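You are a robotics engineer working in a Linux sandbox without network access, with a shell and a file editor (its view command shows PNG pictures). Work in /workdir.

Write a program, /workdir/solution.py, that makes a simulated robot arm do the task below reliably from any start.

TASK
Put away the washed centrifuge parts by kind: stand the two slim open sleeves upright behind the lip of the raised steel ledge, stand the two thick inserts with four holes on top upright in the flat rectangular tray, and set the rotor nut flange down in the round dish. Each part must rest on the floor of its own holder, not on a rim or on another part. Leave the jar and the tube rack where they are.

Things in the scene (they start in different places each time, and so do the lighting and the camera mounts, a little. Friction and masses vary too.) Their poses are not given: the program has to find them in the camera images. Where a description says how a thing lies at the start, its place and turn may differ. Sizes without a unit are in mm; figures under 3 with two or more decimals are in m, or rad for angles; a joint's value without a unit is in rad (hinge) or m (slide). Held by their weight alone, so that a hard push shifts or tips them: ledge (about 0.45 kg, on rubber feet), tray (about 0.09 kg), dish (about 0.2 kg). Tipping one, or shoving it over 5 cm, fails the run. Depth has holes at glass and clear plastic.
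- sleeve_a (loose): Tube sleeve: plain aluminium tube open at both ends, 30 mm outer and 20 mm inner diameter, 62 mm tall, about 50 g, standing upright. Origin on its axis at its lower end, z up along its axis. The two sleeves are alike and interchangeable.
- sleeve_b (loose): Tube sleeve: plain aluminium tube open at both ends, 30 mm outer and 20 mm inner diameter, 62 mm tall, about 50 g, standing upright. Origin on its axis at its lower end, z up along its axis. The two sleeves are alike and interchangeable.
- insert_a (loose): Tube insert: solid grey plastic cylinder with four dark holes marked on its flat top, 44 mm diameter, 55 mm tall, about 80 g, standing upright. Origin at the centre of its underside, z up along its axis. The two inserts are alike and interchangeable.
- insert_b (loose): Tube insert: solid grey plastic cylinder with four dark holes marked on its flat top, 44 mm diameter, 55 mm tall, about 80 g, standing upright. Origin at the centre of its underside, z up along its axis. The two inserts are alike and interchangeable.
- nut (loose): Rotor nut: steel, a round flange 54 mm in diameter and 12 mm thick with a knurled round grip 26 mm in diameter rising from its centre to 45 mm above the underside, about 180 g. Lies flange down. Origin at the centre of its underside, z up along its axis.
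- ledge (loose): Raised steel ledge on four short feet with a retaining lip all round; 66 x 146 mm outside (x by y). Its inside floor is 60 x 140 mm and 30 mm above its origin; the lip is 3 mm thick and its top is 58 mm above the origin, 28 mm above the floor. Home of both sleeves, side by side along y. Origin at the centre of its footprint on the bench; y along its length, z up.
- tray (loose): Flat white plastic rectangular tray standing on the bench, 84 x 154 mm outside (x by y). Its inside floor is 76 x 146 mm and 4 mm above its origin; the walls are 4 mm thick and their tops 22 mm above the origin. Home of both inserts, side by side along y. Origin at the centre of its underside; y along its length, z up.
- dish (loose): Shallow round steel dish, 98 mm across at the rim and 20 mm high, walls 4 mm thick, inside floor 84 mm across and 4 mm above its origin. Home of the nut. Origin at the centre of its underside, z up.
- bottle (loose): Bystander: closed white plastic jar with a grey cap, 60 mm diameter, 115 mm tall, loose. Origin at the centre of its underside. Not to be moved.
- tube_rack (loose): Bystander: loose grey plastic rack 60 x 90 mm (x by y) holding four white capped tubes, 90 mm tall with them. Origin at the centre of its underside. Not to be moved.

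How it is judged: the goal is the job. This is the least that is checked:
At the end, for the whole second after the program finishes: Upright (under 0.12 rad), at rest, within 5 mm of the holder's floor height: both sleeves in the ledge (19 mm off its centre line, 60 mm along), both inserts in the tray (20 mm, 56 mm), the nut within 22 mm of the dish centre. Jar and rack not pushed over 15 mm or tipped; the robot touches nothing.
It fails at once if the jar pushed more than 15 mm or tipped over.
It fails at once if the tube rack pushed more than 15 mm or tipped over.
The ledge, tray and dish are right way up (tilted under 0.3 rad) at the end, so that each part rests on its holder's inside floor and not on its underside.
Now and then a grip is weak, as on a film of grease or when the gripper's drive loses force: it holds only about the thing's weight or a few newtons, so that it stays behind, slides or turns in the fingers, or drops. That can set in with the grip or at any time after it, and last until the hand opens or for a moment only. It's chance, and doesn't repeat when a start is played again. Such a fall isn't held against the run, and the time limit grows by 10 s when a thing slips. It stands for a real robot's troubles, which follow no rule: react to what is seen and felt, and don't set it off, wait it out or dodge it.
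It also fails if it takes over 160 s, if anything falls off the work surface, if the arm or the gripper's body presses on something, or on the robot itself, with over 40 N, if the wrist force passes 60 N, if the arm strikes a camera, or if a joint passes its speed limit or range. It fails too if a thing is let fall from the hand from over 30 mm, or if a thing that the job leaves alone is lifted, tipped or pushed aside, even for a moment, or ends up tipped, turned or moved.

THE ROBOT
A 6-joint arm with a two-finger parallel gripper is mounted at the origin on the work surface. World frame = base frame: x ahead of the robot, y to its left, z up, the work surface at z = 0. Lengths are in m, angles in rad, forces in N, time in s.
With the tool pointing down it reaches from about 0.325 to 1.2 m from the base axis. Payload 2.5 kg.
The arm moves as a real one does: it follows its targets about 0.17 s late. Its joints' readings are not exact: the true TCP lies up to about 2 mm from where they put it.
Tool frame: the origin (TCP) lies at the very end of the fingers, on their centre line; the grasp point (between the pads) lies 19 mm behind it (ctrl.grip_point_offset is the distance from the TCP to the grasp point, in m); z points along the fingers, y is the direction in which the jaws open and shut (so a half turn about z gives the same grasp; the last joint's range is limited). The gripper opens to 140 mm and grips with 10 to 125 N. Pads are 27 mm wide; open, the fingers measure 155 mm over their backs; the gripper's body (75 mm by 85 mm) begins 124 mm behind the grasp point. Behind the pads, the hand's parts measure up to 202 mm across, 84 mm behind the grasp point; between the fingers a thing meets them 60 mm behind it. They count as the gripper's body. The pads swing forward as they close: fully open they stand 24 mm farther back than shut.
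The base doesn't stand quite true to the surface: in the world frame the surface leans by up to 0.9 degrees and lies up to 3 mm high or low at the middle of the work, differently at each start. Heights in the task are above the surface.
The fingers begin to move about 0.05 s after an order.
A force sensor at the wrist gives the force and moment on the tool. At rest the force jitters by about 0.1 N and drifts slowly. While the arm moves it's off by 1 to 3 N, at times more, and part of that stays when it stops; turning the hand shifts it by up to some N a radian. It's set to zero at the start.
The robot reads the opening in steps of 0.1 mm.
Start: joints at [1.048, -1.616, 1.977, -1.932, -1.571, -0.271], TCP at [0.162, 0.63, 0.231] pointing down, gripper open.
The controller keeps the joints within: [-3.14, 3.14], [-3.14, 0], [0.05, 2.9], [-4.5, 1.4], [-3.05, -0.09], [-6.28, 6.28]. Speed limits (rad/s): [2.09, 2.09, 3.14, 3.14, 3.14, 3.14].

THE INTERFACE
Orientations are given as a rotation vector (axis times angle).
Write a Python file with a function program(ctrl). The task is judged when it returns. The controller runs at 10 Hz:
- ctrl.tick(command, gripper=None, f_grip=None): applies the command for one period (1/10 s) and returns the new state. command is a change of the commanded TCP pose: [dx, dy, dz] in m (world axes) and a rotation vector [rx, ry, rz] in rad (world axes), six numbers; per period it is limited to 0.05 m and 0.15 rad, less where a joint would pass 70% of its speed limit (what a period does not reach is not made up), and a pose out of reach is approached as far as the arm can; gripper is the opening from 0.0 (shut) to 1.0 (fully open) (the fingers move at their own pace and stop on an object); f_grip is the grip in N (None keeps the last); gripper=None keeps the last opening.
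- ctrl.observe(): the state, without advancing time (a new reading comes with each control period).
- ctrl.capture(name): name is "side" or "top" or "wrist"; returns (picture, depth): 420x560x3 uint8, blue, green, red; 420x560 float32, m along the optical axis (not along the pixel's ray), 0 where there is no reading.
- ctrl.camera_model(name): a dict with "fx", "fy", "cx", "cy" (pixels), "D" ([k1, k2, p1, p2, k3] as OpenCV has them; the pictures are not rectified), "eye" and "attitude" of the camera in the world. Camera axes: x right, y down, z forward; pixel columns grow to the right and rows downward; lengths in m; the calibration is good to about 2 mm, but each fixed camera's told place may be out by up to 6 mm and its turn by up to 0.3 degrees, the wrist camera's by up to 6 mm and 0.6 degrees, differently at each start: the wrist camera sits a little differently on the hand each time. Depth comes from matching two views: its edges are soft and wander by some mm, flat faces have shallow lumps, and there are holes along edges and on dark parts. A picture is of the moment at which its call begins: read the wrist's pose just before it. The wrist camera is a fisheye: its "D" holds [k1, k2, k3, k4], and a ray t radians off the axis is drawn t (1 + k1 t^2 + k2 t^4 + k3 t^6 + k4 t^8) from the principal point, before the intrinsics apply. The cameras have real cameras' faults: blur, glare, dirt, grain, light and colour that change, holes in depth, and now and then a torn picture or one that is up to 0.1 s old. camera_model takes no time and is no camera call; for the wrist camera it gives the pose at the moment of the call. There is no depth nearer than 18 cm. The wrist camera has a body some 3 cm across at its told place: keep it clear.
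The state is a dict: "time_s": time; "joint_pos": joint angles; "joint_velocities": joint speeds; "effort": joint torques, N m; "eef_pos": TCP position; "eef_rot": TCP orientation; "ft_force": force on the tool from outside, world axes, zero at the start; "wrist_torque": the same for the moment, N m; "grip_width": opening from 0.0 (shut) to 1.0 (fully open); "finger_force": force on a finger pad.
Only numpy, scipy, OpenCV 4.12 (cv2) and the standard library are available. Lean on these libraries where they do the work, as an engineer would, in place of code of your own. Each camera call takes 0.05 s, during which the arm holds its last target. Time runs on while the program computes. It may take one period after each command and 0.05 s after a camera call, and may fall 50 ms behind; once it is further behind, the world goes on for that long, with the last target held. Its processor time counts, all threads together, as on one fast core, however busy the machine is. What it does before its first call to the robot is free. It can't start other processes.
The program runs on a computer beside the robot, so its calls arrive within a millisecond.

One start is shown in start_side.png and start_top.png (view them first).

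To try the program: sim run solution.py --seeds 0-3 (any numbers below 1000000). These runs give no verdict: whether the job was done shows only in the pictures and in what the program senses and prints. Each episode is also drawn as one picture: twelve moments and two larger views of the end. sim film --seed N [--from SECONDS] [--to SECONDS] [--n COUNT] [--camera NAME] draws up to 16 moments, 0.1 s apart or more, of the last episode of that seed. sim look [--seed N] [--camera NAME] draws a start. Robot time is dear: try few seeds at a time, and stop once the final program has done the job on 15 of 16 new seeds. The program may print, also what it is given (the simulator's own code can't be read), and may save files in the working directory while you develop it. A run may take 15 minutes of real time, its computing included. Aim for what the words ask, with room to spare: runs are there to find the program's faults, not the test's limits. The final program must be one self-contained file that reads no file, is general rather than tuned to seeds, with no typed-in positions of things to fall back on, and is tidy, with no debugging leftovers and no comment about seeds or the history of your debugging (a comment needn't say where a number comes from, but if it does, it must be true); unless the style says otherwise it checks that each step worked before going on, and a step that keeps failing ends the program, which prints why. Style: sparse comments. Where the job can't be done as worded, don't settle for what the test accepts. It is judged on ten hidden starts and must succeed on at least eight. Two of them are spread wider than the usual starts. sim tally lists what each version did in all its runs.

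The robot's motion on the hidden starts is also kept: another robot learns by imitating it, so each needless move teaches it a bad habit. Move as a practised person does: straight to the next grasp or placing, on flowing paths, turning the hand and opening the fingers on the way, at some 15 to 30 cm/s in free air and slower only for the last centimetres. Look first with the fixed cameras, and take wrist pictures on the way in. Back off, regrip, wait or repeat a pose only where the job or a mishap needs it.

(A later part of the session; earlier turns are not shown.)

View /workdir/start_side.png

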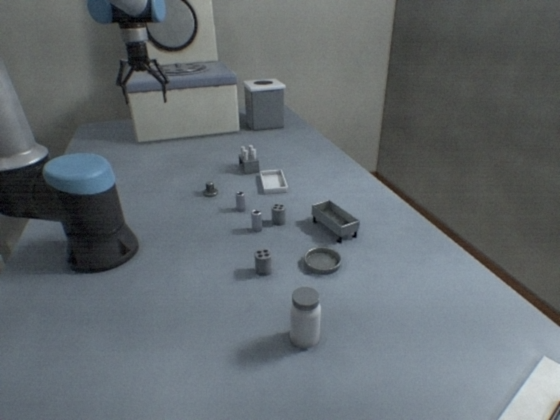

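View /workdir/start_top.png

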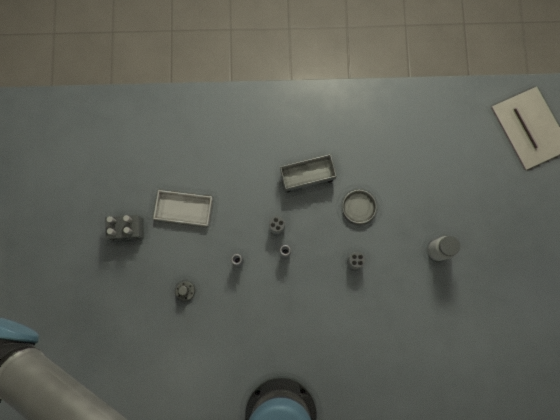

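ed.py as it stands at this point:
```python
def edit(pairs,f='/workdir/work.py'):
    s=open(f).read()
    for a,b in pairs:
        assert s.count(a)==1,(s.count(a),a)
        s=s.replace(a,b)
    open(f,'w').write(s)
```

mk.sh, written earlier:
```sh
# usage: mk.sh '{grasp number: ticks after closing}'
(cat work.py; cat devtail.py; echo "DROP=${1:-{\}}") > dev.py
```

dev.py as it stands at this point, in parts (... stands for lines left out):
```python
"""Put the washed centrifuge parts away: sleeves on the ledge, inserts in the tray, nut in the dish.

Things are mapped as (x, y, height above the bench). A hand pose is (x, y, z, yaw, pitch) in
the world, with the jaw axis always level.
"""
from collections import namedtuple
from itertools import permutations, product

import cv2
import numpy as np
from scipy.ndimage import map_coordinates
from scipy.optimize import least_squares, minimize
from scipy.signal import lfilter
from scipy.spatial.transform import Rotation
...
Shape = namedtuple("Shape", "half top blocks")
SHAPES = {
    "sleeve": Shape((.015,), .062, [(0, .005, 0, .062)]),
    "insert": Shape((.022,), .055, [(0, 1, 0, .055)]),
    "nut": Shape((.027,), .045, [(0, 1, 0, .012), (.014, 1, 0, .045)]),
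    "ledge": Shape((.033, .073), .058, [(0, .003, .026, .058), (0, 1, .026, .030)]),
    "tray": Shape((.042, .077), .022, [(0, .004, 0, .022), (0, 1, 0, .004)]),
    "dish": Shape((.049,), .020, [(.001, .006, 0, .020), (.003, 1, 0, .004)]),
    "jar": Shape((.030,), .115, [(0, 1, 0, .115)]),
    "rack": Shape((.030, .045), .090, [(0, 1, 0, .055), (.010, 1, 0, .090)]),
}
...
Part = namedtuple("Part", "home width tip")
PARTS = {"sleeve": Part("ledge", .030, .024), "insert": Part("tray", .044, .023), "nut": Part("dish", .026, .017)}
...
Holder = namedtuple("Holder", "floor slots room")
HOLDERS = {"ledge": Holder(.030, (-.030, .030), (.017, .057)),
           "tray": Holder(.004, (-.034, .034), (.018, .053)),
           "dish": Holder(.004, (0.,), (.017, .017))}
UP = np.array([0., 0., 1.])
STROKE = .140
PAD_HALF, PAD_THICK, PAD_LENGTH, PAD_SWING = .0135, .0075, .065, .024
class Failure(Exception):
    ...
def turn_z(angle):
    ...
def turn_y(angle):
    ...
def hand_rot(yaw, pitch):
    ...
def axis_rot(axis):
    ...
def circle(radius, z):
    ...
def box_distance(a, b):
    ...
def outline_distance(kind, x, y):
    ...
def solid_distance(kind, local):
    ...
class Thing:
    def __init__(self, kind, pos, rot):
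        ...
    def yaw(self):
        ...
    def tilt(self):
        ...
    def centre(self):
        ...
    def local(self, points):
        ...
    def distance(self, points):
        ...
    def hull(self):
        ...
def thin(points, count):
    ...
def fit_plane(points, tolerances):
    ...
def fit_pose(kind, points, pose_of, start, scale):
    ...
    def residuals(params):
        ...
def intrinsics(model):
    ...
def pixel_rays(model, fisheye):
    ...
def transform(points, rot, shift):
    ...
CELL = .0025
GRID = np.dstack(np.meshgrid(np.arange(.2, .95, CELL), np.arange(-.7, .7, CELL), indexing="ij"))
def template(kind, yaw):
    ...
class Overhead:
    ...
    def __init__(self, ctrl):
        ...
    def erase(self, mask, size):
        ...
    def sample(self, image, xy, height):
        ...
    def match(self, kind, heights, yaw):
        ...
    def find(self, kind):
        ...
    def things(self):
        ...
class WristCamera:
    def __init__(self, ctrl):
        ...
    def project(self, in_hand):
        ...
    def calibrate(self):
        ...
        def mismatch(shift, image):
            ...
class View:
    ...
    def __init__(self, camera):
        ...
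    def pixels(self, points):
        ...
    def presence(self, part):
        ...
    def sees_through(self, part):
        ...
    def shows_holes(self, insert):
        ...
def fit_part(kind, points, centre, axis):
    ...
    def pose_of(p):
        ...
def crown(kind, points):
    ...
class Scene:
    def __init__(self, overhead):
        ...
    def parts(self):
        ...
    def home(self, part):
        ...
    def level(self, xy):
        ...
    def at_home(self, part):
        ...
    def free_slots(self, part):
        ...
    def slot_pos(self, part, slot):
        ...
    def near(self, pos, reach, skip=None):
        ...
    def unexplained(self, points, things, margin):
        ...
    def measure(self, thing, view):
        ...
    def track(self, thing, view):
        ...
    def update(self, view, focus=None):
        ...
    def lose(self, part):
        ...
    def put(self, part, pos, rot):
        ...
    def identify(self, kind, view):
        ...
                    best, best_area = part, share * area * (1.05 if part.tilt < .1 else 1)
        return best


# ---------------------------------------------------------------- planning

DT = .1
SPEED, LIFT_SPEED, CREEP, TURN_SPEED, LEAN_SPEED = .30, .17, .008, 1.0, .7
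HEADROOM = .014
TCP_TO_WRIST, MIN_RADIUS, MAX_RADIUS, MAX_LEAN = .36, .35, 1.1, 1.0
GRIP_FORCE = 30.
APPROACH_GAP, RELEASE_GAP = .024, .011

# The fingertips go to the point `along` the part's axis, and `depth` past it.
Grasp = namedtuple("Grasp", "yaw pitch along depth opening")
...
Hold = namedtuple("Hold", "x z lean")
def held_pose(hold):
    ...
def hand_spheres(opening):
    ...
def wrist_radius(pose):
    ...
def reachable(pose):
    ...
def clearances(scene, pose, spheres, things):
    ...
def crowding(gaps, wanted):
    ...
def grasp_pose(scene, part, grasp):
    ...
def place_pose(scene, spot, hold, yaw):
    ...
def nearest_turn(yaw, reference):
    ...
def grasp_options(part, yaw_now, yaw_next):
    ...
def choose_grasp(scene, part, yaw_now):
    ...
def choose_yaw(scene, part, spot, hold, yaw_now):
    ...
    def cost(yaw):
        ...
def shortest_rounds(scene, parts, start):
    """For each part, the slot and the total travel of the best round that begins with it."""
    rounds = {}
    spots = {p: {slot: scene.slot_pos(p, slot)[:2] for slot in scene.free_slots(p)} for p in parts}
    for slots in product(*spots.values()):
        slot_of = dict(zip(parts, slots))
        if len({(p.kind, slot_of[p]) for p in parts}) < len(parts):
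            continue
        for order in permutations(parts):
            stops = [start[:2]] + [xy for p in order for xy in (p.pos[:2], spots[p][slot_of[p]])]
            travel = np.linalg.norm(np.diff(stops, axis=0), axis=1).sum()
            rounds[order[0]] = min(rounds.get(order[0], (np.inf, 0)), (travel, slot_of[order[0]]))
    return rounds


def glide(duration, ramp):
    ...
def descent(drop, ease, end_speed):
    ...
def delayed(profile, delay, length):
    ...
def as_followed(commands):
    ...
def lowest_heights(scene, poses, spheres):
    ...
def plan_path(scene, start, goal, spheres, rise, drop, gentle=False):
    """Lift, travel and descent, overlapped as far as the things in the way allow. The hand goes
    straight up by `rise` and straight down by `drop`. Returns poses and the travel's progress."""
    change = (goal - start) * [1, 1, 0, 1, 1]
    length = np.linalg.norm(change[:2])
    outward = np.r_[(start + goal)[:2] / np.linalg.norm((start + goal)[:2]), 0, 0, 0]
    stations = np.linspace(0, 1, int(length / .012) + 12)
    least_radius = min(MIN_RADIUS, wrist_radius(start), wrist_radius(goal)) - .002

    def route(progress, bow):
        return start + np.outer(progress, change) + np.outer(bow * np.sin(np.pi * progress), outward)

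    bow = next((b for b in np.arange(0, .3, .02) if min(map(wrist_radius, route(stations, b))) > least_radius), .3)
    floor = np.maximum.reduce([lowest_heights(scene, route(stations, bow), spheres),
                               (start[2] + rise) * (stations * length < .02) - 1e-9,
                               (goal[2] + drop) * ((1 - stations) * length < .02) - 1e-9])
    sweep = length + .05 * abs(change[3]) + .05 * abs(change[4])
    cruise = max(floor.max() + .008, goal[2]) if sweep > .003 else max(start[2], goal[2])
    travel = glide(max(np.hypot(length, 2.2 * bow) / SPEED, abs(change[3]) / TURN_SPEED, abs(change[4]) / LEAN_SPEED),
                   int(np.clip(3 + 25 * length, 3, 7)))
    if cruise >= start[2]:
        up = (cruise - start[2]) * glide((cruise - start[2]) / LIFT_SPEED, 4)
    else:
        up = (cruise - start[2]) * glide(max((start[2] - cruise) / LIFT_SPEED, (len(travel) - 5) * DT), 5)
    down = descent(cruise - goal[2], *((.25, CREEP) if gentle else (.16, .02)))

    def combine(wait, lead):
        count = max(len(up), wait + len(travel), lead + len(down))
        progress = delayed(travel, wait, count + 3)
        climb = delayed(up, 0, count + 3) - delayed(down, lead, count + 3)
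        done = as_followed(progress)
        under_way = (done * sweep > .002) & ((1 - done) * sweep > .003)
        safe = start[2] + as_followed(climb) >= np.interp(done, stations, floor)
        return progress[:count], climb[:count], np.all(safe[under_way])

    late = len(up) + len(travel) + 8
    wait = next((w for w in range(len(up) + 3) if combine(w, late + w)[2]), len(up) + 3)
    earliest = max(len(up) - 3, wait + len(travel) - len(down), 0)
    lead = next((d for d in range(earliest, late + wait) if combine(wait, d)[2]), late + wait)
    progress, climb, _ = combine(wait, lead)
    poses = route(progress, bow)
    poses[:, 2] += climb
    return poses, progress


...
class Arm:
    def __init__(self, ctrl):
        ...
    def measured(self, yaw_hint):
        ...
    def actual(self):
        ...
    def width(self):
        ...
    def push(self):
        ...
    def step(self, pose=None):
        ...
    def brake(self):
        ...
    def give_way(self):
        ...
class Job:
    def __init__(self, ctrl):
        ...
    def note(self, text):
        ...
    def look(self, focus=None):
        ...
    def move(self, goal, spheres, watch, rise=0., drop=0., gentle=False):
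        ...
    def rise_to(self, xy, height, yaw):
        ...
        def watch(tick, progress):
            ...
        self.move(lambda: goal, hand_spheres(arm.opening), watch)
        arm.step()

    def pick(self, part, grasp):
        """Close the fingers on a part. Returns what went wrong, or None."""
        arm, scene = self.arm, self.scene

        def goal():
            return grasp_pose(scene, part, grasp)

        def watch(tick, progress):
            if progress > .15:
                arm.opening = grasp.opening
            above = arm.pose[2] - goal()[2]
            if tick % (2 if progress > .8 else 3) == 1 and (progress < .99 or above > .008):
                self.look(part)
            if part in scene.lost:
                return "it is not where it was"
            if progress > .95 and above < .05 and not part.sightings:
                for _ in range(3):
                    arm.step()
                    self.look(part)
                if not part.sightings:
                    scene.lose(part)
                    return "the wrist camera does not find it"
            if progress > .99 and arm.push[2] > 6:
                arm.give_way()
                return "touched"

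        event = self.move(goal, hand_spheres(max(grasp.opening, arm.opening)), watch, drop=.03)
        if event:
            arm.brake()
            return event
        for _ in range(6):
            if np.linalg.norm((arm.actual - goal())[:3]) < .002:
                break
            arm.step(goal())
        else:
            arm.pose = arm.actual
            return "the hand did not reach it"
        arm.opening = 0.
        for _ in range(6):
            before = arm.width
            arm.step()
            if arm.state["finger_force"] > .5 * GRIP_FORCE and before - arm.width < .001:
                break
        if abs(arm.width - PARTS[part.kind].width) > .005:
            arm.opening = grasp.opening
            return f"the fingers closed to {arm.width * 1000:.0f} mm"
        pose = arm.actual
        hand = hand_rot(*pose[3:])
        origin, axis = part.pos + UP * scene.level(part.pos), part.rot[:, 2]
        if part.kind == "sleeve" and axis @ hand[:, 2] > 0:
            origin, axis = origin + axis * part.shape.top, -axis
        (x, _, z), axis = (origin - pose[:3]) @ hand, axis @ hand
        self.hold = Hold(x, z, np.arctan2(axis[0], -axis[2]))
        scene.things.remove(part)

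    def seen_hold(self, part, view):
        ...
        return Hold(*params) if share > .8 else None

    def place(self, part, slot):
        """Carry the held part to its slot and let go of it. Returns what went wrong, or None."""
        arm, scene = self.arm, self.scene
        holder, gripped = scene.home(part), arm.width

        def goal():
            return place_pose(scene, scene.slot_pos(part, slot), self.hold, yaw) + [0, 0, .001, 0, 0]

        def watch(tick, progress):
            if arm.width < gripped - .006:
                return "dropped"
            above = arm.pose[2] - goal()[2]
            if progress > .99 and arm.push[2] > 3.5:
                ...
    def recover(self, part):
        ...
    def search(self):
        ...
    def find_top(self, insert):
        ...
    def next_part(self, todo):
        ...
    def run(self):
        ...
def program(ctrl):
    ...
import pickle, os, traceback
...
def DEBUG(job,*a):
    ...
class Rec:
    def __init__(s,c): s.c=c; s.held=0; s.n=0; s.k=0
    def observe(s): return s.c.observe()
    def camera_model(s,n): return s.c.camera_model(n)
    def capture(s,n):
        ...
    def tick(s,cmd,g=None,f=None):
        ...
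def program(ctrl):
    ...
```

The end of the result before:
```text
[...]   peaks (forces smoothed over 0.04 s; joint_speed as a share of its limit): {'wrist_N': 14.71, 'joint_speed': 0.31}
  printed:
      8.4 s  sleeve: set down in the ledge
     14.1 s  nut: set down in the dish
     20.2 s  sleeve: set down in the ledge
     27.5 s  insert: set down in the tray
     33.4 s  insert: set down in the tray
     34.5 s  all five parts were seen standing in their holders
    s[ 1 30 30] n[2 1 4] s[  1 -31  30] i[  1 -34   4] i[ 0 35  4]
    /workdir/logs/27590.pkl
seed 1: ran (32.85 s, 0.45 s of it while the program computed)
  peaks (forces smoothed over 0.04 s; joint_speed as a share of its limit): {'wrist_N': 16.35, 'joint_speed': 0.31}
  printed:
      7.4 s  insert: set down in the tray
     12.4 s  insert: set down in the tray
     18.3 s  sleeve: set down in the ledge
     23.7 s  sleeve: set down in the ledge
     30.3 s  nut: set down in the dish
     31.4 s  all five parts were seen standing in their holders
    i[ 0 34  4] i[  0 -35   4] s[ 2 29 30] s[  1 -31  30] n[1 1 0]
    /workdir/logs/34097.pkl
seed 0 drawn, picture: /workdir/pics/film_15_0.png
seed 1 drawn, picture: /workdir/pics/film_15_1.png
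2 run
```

```bash
cd /workdir; cat > lg.py <<'E'
import pickle,sys,numpy as np,cv2
from scipy.spatial.transform import Rotation as R
np.set_printoptions(suppress=True,linewidth=200)
def load(n): return pickle.load(open('logs/%s.pkl'%n,'rb'))
def show(L,t0,t1,ticks=True):
    ev=[(d[0]+.001,'      '+' '.join(str(np.round(x,4)) if isinstance(x,(np.ndarray,tuple)) else str(x) for x in d[1:])) for d in L['dbg']]
    for c,g,s in L['ticks']*ticks:
        ev.append((s['time_s'],'%s v%s %s F%s w%.1f/%.0f ff%.1f'%((s['eef_pos']*1e3).round(1),(c[:3]*1e3).round(1),R.from_rotvec(s['eef_rot']).as_euler('ZYX',degrees=True)[:2].round(),s['ft_force'].round(1),s['grip_width']*140,g*140,s['finger_force'])))
    for t,e in sorted(ev):
        if t0<=t<=t1: print('%.2f'%t,e)
def plot(L):
    t=np.array([s['time_s'] for c,g,s in L['ticks']]);p=np.array([s['eef_pos'] for c,g,s in L['ticks']])
    im=np.full((800,1600,3),255,'u1'); v=np.r_[0,np.linalg.norm(np.diff(p,axis=0),axis=1)/np.diff(t)]
    d=np.r_[0,np.cumsum(np.linalg.norm(np.diff(p[:,:2],axis=0),axis=1))]
    yaw=np.array([R.from_rotvec(s['eef_rot']).as_euler('ZYX')[0] for c,g,s in L['ticks']])
    for y,c in((v,(0,0,255)),(p[:,2],(255,0,0)),(yaw*.05+.15,(0,160,0))): cv2.polylines(im,[np.c_[t/t[-1]*1590,400-y*1200].astype('i4')],0,c,1,16)
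    k=1590/d[-1]; cv2.polylines(im,[np.c_[d*k,780-p[:,2]*k*2].astype('i4')],0,(0,0,0),1,16)
    cv2.imwrite('a.png',im)
if __name__=='__main__':
    L=load(sys.argv[1]); show(L,float(sys.argv[2]),float(sys.argv[3]),len(sys.argv)<5); plot(L)
E
python3 lg.py 27590 3 11; python3 lg.py 27590 11 40 x | grep -v hold
```

View /workdir/a.png

View /workdir/pics/film_15_1.png

```text
3.03 [353.3 267.6  64.9] v[  0.7  -0.8 -17. ] [-2. -0.] F[ 4.4 -5.5  1.9] w54.0/54 ff0.0
3.18 [355.1 264.2  45.4] v[ 0.1  0.2 -9.5] [-3.  0.] F[ 3.7 -5.  -0.6] w54.0/54 ff0.0
3.28 [355.5 263.6  36.4] v[ 0.   0.  -2.5] [-3.  0.] F[ 4.1 -4.8 -0.7] w54.0/54 ff0.0
3.38 [355.5 263.4  30.9] v[0. 0. 0.] [-3.  0.] F[ 3.5 -4.6 -0.9] w54.0/54 ff0.0
3.48 [355.6 263.4  28.5] v[0. 0. 0.] [-3.  0.] F[ 3.6 -4.1 -0.3] w54.0/54 ff0.0
3.58 [355.7 263.3  27.6] v[0. 0. 0.] [-3.  0.] F[ 3.6 -4.5 -0.1] w44.1/0 ff0.0
3.68 [356.1 263.4  27.6] v[0. 0. 0.] [-3. -0.] F[ 2.4 -4.7  5.5] w28.2/0 ff29.4
3.78 [356.2 263.5  27.6] v[0. 0. 0.] [-3. -0.] F[ 2.3 -5.   7.3] w28.2/0 ff29.5
3.88 [356.  263.4  27.7] v[0.  0.  2.3] [-3. -0.] F[ 3.9 -4.5 -0.5] w28.2/0 ff29.3
3.98 [355.6 263.3  29.2] v[0.  0.  8.5] [-3.  0.] F[ 3.3 -4.3 -0.8] w28.2/0 ff29.3
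4.08 [355.6 263.2  35. ] v[ 0.4 -1.  14.7] [-3.  0.] F[ 3.9 -5.1 -1.3] w28.2/0 ff29.3
4.08       hold [0.     0.0244 0.0131]
4.23 [356.3 262.2  48.9] v[ 2.  -4.4 17. ] [-3.  0.] F[ 3.6 -4.8 -0.9] w28.2/0 ff29.3
4.33 [357.8 259.   61.2] v[  4.6 -10.3  15.9] [-3.  0.] F[ 2.9 -3.7 -0.8] w28.2/0 ff29.3
4.43 [361.5 251.6  75.5] v[  7.7 -17.1  11.9] [-3.  0.] F[ 2.6 -3.4 -0.4] w28.2/0 ff29.3
4.43       hold [0.0006 0.0245 0.0018]
4.58 [369.4 234.7  92.1] v[ 10.3 -23.    5.7] [-3. -0.] F[ 3.6 -3.5 -0.4] w28.2/0 ff29.3
4.68 [376.9 218.1  98.5] v[ 11.8 -26.4   1.3] [-3. -0.] F[ 2.7 -5.4  0.7] w28.2/0 ff29.3
4.78 [387.1 196.  102.1] v[ 12.3 -27.4   0. ] [-3. -0.] F[ 3.  -4.7 -0.4] w28.2/0 ff29.3
4.78       hold [ 0.0006  0.0244 -0.0024]
4.93 [401.5 163.4 104. ] v[ 12.3 -27.4   0.1] [-3. -0.] F[ 4.4 -2.7  0.2] w28.2/0 ff29.3
5.03 [411.5 141.2 104.3] v[ 12.3 -27.4   0. ] [-3. -0.] F[ 4.  -4.3 -1.2] w28.2/0 ff29.3
5.13 [423.  116.1 104.5] v[ 12.3 -27.4   0. ] [-3. -0.] F[ 1.8 -4.7 -2.4] w28.2/0 ff29.3
5.13       hold [-0.0002  0.0246  0.0184]
5.28 [438.1  81.9 104.6] v[ 12.3 -27.3   0.1] [-3. -0.] F[ 4.1 -4.7 -0.9] w28.2/0 ff29.3
5.38 [448.2  59.4 104.7] v[ 12.3 -27.3   0. ] [-3. -0.] F[ 3.1 -3.5 -0.7] w28.2/0 ff29.3
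5.48 [459.7  34.2 104.8] v[ 12.3 -27.4   0. ] [-3. -0.] F[ 3.  -5.4 -0.1] w28.2/0 ff29.3
5.48       hold [0.     0.0244 0.0142]
5.63 [474.9   0.1 104.8] v[ 12.6 -25.2   0.1] [-3. -0.] F[ 2.2 -3.4 -0.5] w28.2/0 ff29.3
5.73 [485.  -21.4 104.9] v[ 12.4 -26.3   0. ] [-3. -0.] F[ 4.7 -4.7  1. ] w28.2/0 ff29.3
5.83 [496.6 -45.5 105. ] v[ 12.3 -26.8   0. ] [-3. -0.] F[ 4.3 -5.3 -0.7] w28.2/0 ff29.3
5.83       hold [0.0002 0.0246 0.0099]
5.98 [511.9 -78.8 105. ] v[ 12.3 -27.    0. ] [-3. -0.] F[ 4.4 -3.5  0.4] w28.2/0 ff29.3
6.08 [ 522.1 -100.9  105. ] v[ 12.3 -27.1   0. ] [-3. -0.] F[ 3.6 -2.9 -0.6] w28.2/0 ff29.3
6.18 [ 533.6 -125.8  105.2] v[ 12.3 -27.1   0. ] [-3. -0.] F[ 3.1 -4.4  1. ] w28.2/0 ff29.3
6.18       hold [0.0002 0.0244 0.0092]
6.33 [ 548.9 -159.8  105.2] v[ 12.4 -27.1   0.2] [-3. -0.] F[ 2.1 -4.7  0.7] w28.2/0 ff29.3
6.43 [ 559.  -182.   105.2] v[ 12.2 -26.8   0. ] [-3. -0.] F[ 2.4 -4.1 -1.1] w28.2/0 ff29.3
6.53 [ 570.4 -206.8  105.4] v[ 11.4 -25.    0. ] [-3. -0.] F[ 2.1 -5.6 -0.2] w28.2/0 ff29.3
6.53       hold [-0.0001  0.0245  0.0133]
6.68 [ 584.9 -238.9  105.4] v[ 10.7 -21.3   0.1] [-3. -0.] F[ 5.2 -4.6  0.3] w28.2/0 ff29.3
6.78 [ 593.5 -257.1  105.3] v[  7.2 -15.    0. ] [-3. -0.] F[ 3.5 -5.3 -0.9] w28.2/0 ff29.3
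6.88 [ 601.3 -273.4  105.4] v[ 3.9 -8.4  0. ] [-3. -0.] F[ 4.7 -5.2  1.1] w28.2/0 ff29.3
6.88       hold [0.0003 0.0246 0.0098]
7.03 [ 608.4 -288.5  104.9] v[ 2.1 -3.4 -4.9] [-3. -0.] F[ 4.4 -5.6  0.2] w28.2/0 ff29.3
7.13 [ 611.  -293.5  101.8] v[  0.5  -0.7 -10. ] [-3. -0.] F[ 3.5 -4.5  1. ] w28.2/0 ff29.3
7.23 [ 612.5 -296.1   94.6] v[  0.1  -0.  -15. ] [-3. -0.] F[ 3.8 -3.7  0.2] w28.2/0 ff29.3
7.23       hold [-0.0002  0.0246  0.0164]
7.38 [ 613.  -297.1   80.1] v[ 0.2  0.2 -9.2] [-3. -0.] F[ 3.6 -4.3 -0.1] w28.2/0 ff29.3
7.48 [ 613.3 -297.2   71.9] v[ 0.1  0.1 -5.6] [-3. -0.] F[ 3.8 -4.  -0.8] w28.2/0 ff29.3
7.58 [ 613.3 -297.1   65.1] v[ 0.   0.  -3.4] [-3. -0.] F[ 4.3 -4.3 -1.1] w28.2/0 ff29.3
7.68 [ 613.4 -297.1   60.3] v[ 0.  0. -2.] [-3. -0.] F[ 3.1 -4.4 -0.6] w28.2/0 ff29.3
7.78 [ 613.4 -297.1   57.2] v[ 0.   0.  -1.1] [-3. -0.] F[ 4.  -4.  -0.8] w28.2/0 ff29.3
7.88 [ 613.4 -297.1   55.2] v[ 0.   0.  -0.8] [-3. -0.] F[ 3.9 -4.3 -0.2] w28.2/0 ff29.3
7.98 [ 613.4 -297.1   54. ] v[ 0.   0.  -0.8] [-3. -0.] F[ 3.5 -4.6 -0.5] w28.2/0 ff29.3
8.08 [ 613.8 -297.4   53.5] v[ 0.   0.  -0.8] [-3. -0.] F[ 2.1 -2.9 12. ] w28.2/0 ff30.3
8.18 [ 614.2 -297.7   53.5] v[ 0.3 -0.2  2.1] [-3. -0.] F[ 1.8 -2.9 13.7] w28.2/0 ff30.6
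8.18       miss touched [ 0.0007 -0.0006 -0.0006  0.     -0.0015]
8.28 [ 613.9 -297.5   53.5] v[0. 0. 0.] [-3. -0.] F[ 3.8 -4.3 -0.2] w38.1/41 ff0.0
8.38 [ 613.7 -297.4   53.6] v[0. 0. 0.] [-3. -0.] F[ 3.6 -4.4  0.2] w40.9/41 ff0.0
8.38       grasp nut [ 0.5639 -0.032   0.    ] [0.    0.    0.017 0.    0.05 ]
8.48 [ 613.7 -297.3   53.9] v[0.  0.  2.3] [-3. -0.] F[ 3.7 -4.5  0. ] w40.9/41 ff0.0
8.58 [ 613.7 -297.3   55.8] v[0.  0.  8.5] [-3. -0.] F[ 3.8 -4.3 -1. ] w40.9/41 ff0.0
8.73 [ 613.7 -297.3   63.2] v[ 0.   0.  14.7] [-3. -0.] F[ 4.4 -4.3 -0.4] w40.9/41 ff0.0
8.83 [ 613.7 -297.1   72.8] v[-0.2  1.1 15.8] [-3. -0.] F[ 3.5 -4.3 -1.5] w40.9/41 ff0.0
8.93 [ 613.7 -296.4   85.8] v[-0.9  4.8 11.5] [-3. -0.] F[ 2.3 -4.8  0.5] w40.9/41 ff0.0
9.08 [ 613.1 -292.2  101.6] v[-2.1 11.1  5.4] [-3. -0.] F[ 3.  -5.9  0.9] w40.9/41 ff0.0
9.18 [ 611.6 -284.5  107.7] v[-3.5 18.4  1.2] [-3. -0.] F[ 4.1 -5.9  0.5] w40.9/41 ff0.0
9.28 [ 609.  -270.3  111.1] v[-4.6 24.7  0. ] [-3. -0.] F[ 4.2 -5.8  0.2] w40.9/41 ff0.0
9.43 [ 604.2 -244.1  112.9] v[-5.3 28.4  0. ] [-2. -0.] F[ 4.  -4.8  1.2] w49.1/50 ff0.0
9.53 [ 600.3 -222.5  113.2] v[-5.5 29.5  0. ] [-2. -0.] F[ 4.4 -5.1 -0.6] w50.0/50 ff0.0
9.63 [ 595.5 -196.3  113.3] v[-5.5 29.5  0. ] [-2. -0.] F[ 5.7 -5.7  0.7] w50.0/50 ff0.0
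9.78 [ 588.6 -159.9  113.3] v[-5.5 29.5  0.1] [-1. -0.] F[ 3.8 -4.7 -0. ] w50.0/50 ff0.0
9.88 [ 584.2 -135.8  113.4] v[-5.3 28.4  0. ] [-1. -0.] F[ 3.2 -5.2 -0.2] w50.0/50 ff0.0
9.98 [ 579.3 -109.5  113. ] v[-4.6 24.7 -5. ] [-1. -0.] F[ 2.  -2.9 -0.4] w50.0/50 ff0.0
10.13 [573.  -77.2 109. ] v[ -3.5  18.4 -10. ] [-0. -0.] F[ 4.2 -3.5 -1.1] w50.0/50 ff0.0
10.23 [570.  -60.6 102.2] v[ -2.1  11.1 -15. ] [-0. -0.] F[ 2.  -2.6  1. ] w50.0/50 ff0.0
10.38 [566.4 -43.5  87.2] v[ -0.6   5.5 -17. ] [-0. -0.] F[ 3.5 -3.8  0.2] w50.0/50 ff0.0
10.48 [565.6 -37.2  74.6] v[ -0.1   1.3 -17. ] [-0. -0.] F[ 4.4 -4.   0.7] w50.0/50 ff0.0
10.63 [564.6 -32.6  54.8] v[ -0.3   0.1 -17. ] [-0.  0.] F[ 4.6 -5.2  0.6] w50.0/50 ff0.0
10.73 [564.5 -31.7  41.7] v[ -0.1   0.  -11. ] [-0. -0.] F[ 4.3 -4.9  0.2] w50.0/50 ff0.0
10.83 [564.1 -31.3  30. ] v[-0.   0.  -3.4] [-0.  0.] F[ 3.3 -4.7 -1.3] w50.0/50 ff0.0
10.93 [563.8 -31.   22.9] v[-0.  0. -0.] [-0.  0.] F[ 3.9 -4.8 -1.1] w50.0/50 ff0.0
13.88       miss touched [ 0.0006 -0.0001 -0.001   0.     -0.0012]
14.08       grasp sleeve [ 0.5698 -0.1032  0.    ] [-0.0789  0.      0.024   0.      0.054 ]
19.98       miss touched [ 0.0006 -0.0005 -0.0007  0.     -0.0012]
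20.18       grasp insert [ 0.4427 -0.1421  0.    ] [0.0831 0.     0.023  0.     0.068 ]
27.33       miss touched [ 0.0005  0.0001 -0.001   0.     -0.0011]
27.53       grasp insert [0.4577 0.1943 0.    ] [0.0847 0.     0.023  0.     0.068 ]
33.18       miss touched [ 0.0004  0.0001 -0.0011  0.     -0.0008]
```

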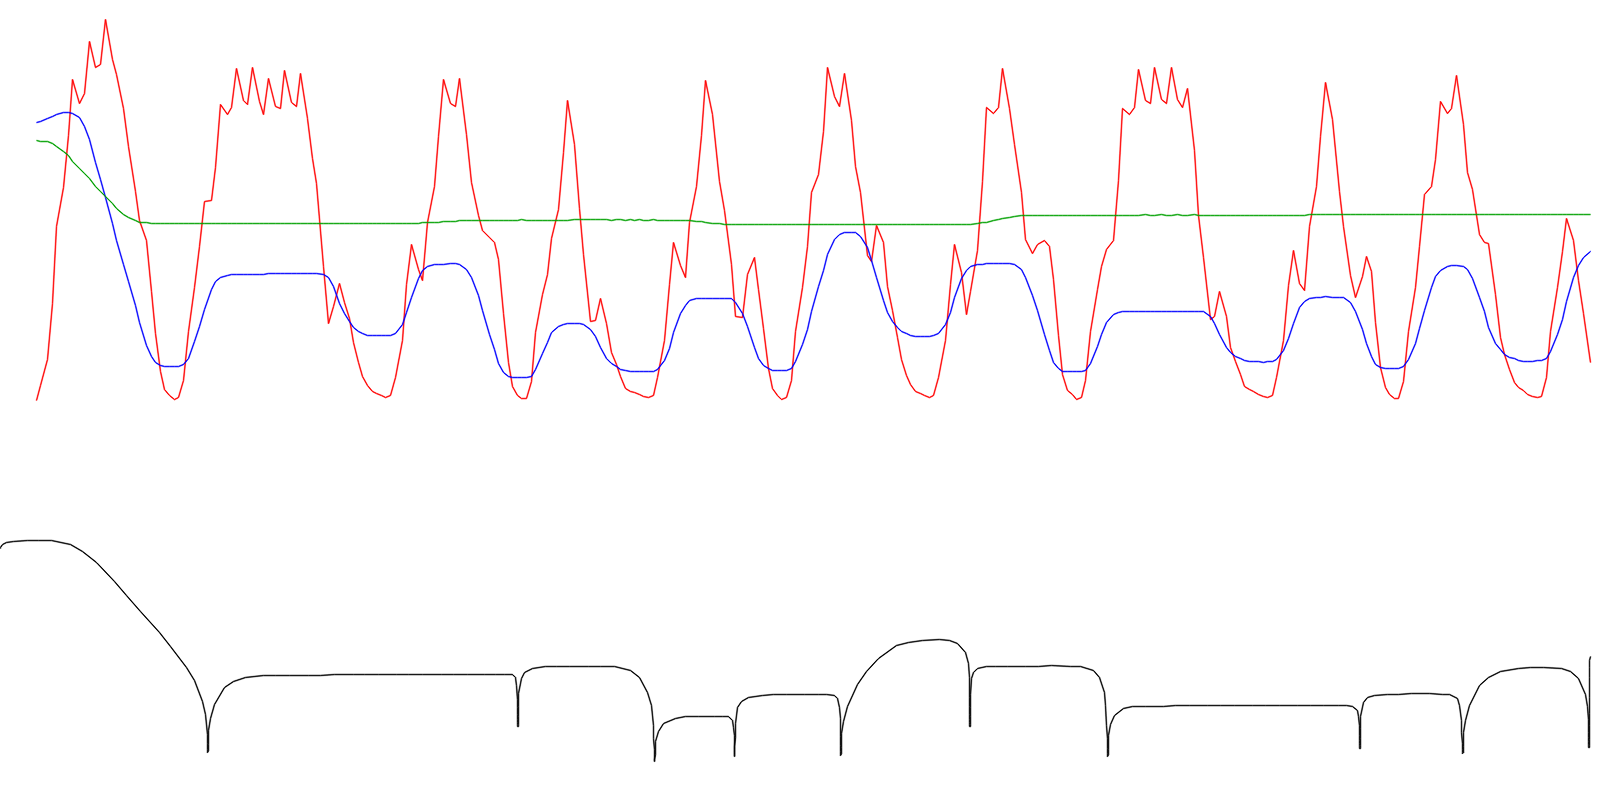

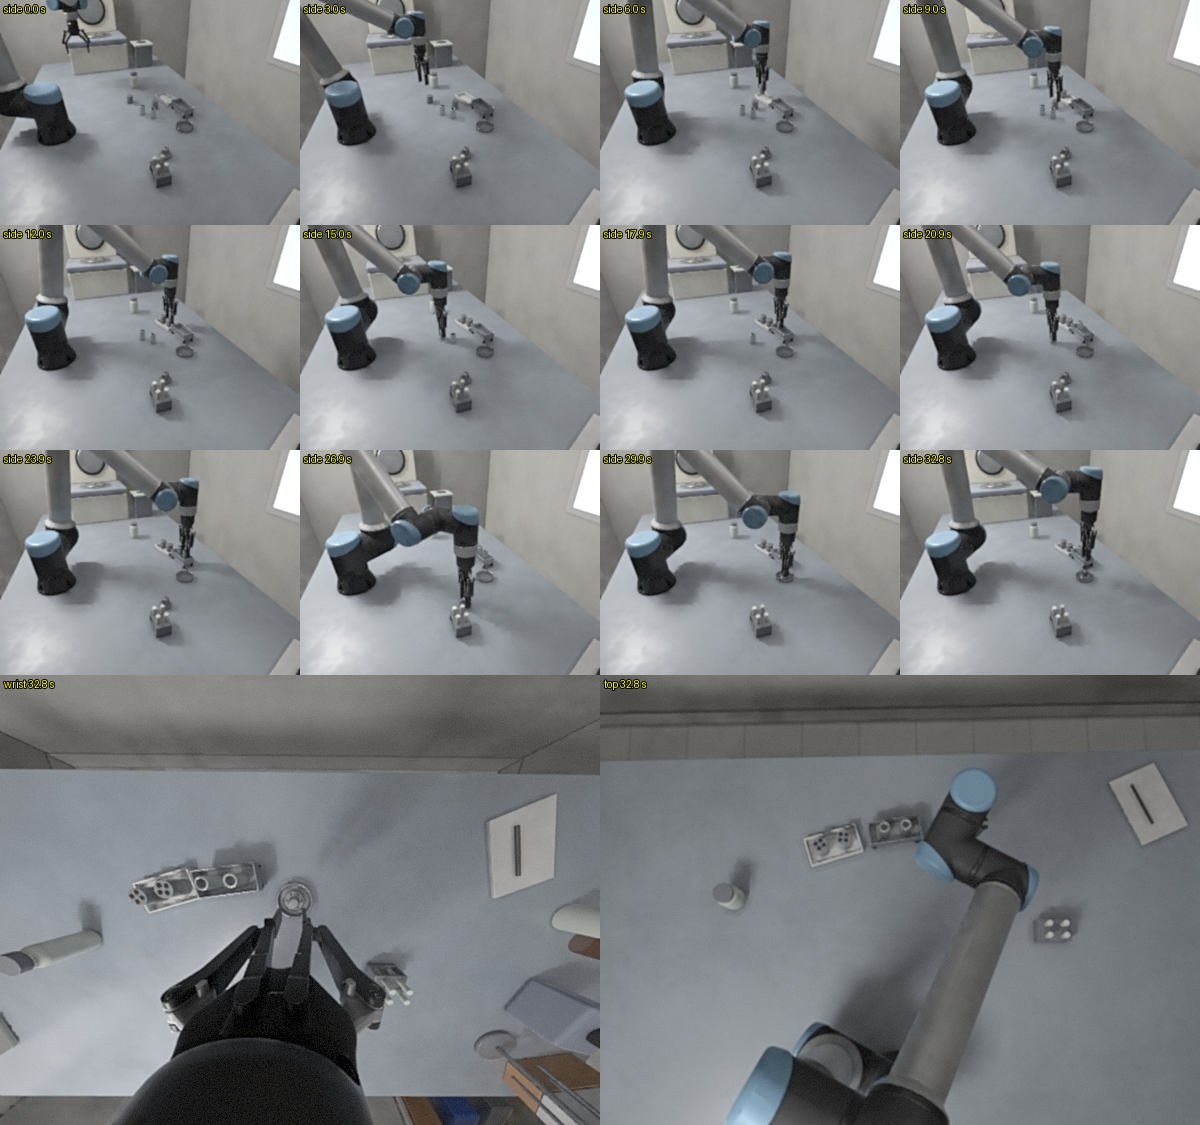

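```bash
cd /workdir; python3 - <<'E'
from ed import edit
edit([("""(start[2] + rise) * (stations * length < .02) - 1e-9,
                               (goal[2] + drop) * ((1 - stations) * length < .02) - 1e-9])""",
"""np.where((stations * length < .02) & (rise > 0), start[2] + rise, -1),
                               np.where(((1 - stations) * length < .02) & (drop > 0), goal[2] + drop, -1)])"""),
("cruise = max(floor.max() + .008, goal[2]) if sweep > .003 else max(start[2], goal[2])","cruise = max(start[2], goal[2], floor.max() + .008 if sweep > .003 else -1)"),
("""    if cruise >= start[2]:
        up = (cruise - start[2]) * glide((cruise - start[2]) / LIFT_SPEED, 4)
    else:
        up = (cruise - start[2]) * glide(max((start[2] - cruise) / LIFT_SPEED, (len(travel) - 5) * DT), 5)
""","""    up = (cruise - start[2]) * glide((cruise - start[2]) / LIFT_SPEED, 4)
"""),
("= .30, .17,","= .29, .16,"),
("watch, drop=.03)","watch, drop=drop)"),
("""        def goal():
            return grasp_pose(scene, part, grasp)
""","""        drop = part.hull()[:, 2].max() + scene.level(part.pos) - grasp_pose(scene, part, grasp)[2] + .003

        def goal():
            return grasp_pose(scene, part, grasp)
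"""),
("above < .05 and not","above < drop + .015 and not"),
("""            rounds[order[0]] = min(""","""            for first, second in combinations(order, 2):
                if first.kind == second.kind:  # reaching over the first of a pair takes a higher lift
                    own, other = (np.linalg.norm(second.pos[:2] - spots[p][slot_of[p]]) for p in (second, first))
                    travel += 1.5 * max(own - other, 0)
            rounds[order[0]] = min("""),
("import permutations","import combinations, permutations"),
])
E
sh mk.sh; sim run dev.py --seeds 2-9
```

```text
seed 2: ran (48.11 s, 0.61 s of it while the program computed)
  peaks (forces smoothed over 0.04 s; joint_speed as a share of its limit): {'wrist_N': 15.0, 'joint_speed': 0.31}
  printed:
      8.0 s  nut: set down in the dish
     14.5 s  sleeve: set down in the ledge
     22.0 s  insert: set down in the tray
     26.0 s  sleeve: it slipped out of the fingers
     28.5 s  sleeve found, leaning 0 degrees
     31.6 s  sleeve: it slipped out of the fingers
     33.8 s  sleeve found, leaning 0 degrees
     39.7 s  sleeve: set down in the ledge
     45.4 s  insert: set down in the tray
     46.5 s  all five parts were seen standing in their holders
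    n[ 2 -3  4] s[  1 -30  30] i[ 3 33  4] s[ 2 28 30] i[  2 -34   4]
    /workdir/logs/23533.pkl
seed 3: ran (33.88 s, 0.43 s of it while the program computed)
  peaks (forces smoothed over 0.04 s; joint_speed as a share of its limit): {'wrist_N': 17.75, 'joint_speed': 0.29}
  printed:
      6.8 s  insert: set down in the tray
     11.7 s  insert: set down in the tray
     17.6 s  sleeve: set down in the ledge
     23.9 s  nut: set down in the dish
     31.3 s  sleeve: set down in the ledge
     32.4 s  all five parts were seen standing in their holders
    i[ 2 34  4] i[  1 -34   4] s[ 3 30 30] n[2 0 0] s[  0 -30  30]
    /workdir/logs/70825.pkl
seed 4: ran (37.4 s, 0.45 s of it while the program computed)
  peaks (forces smoothed over 0.04 s; joint_speed as a share of its limit): {'wrist_N': 16.68, 'joint_speed': 0.3}
  printed:
      8.7 s  sleeve: set down in the ledge
     15.8 s  insert: set down in the tray
     22.9 s  sleeve: set down in the ledge
     29.2 s  insert: set down in the tray
     34.6 s  nut: set down in the dish
     35.9 s  all five parts were seen standing in their holders
    s[  0 -30  30] i[ 0 35  4] s[ 1 30 31] i[  1 -34   4] n[1 0 4]
    /workdir/logs/91190.pkl
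seed 5: ran (43.43 s, 0.53 s of it while the program computed)
  peaks (forces smoothed over 0.04 s; joint_speed as a share of its limit): {'wrist_N': 14.63, 'joint_speed': 0.3}
  printed:
      8.6 s  sleeve: set down in the ledge
     12.1 s  sleeve: it slipped out of the fingers
     13.0 s  sleeve found, leaning 0 degrees
     17.9 s  sleeve: set down in the ledge
     24.7 s  insert: set down in the tray
     30.8 s  insert: set down in the tray
     34.5 s  nut: it slipped out of the fingers
     35.6 s  nut found, leaning 0 degrees
     40.7 s  nut: set down in the dish
     41.9 s  all five parts were seen standing in their holders
    s[ 2 27 30] s[  1 -30  30] i[ 3 34  5] i[ -1 -35   5] n[2 1 4]
    /workdir/logs/52353.pkl
seed 6: ran (38.74 s, 0.54 s of it while the program computed)
  peaks (forces smoothed over 0.04 s; joint_speed as a share of its limit): {'wrist_N': 17.75, 'joint_speed': 0.29}
  printed:
      8.7 s  nut: set down in the dish
     15.3 s  sleeve: set down in the ledge
     22.9 s  insert: set down in the tray
     29.5 s  sleeve: set down in the ledge
     36.1 s  insert: set down in the tray
     37.2 s  all five parts were seen standing in their holders
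    n[ 1 -1  4] s[  1 -32  31] i[ 1 34  4] s[ 1 29 30] i[  1 -34   4]
    /workdir/logs/78799.pkl
seed 7: ran (35.13 s, 0.38 s of it while the program computed)
  peaks (forces smoothed over 0.04 s; joint_speed as a share of its limit): {'wrist_N': 12.77, 'joint_speed': 0.31}
  printed:
      8.4 s  insert: set down in the tray
     14.6 s  sleeve: set down in the ledge
     19.8 s  sleeve: set down in the ledge
     26.0 s  insert: set down in the tray
     32.5 s  nut: set down in the dish
     33.7 s  all five parts were seen standing in their holders
    i[  2 -34   4] s[  1 -30  30] s[ 1 29 30] i[ 0 34  4] n[2 0 4]
    /workdir/logs/13069.pkl
seed 8: ran (36.33 s, 0.38 s of it while the program computed)
  peaks (forces smoothed over 0.04 s; joint_speed as a share of its limit): {'wrist_N': 14.78, 'joint_speed': 0.27}
  printed:
      7.0 s  insert: set down in the tray
     14.1 s  sleeve: set down in the ledge
     19.8 s  nut: set down in the dish
     26.7 s  sleeve: set down in the ledge
     33.7 s  insert: set down in the tray
     34.9 s  all five parts were seen standing in their holders
    i[ 0 33  4] s[ 1 28 30] n[ 1 -1  4] s[  1 -31  30] i[  2 -35   4]
    /workdir/logs/45864.pkl
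seed 9: ran (35.55 s, 0.4 s of it while the program computed)
  peaks (forces smoothed over 0.04 s; joint_speed as a share of its limit): {'wrist_N': 13.58, 'joint_speed': 0.25}
  printed:
      7.9 s  insert: set down in the tray
     13.7 s  insert: set down in the tray
     19.5 s  nut: set down in the dish
     26.9 s  sleeve: set down in the ledge
     33.1 s  sleeve: set down in the ledge
     34.1 s  all five parts were seen standing in their holders
    i[ 0 33  4] i[  1 -35   4] n[1 0 0] s[  1 -31  30] s[ 0 29 30]
    /workdir/logs/3257.pkl
seed 2 drawn, picture: /workdir/pics/film_23_2.png
seed 3 drawn, picture: /workdir/pics/film_23_3.png
seed 4 drawn, picture: /workdir/pics/film_23_4.png
seed 5 drawn, picture: /workdir/pics/film_23_5.png
seed 6 drawn, picture: /workdir/pics/film_23_6.png
seed 7 drawn, picture: /workdir/pics/film_23_7.png
seed 8 drawn, picture: /workdir/pics/film_23_8.png
seed 9 drawn, picture: /workdir/pics/film_23_9.png
8 run
```

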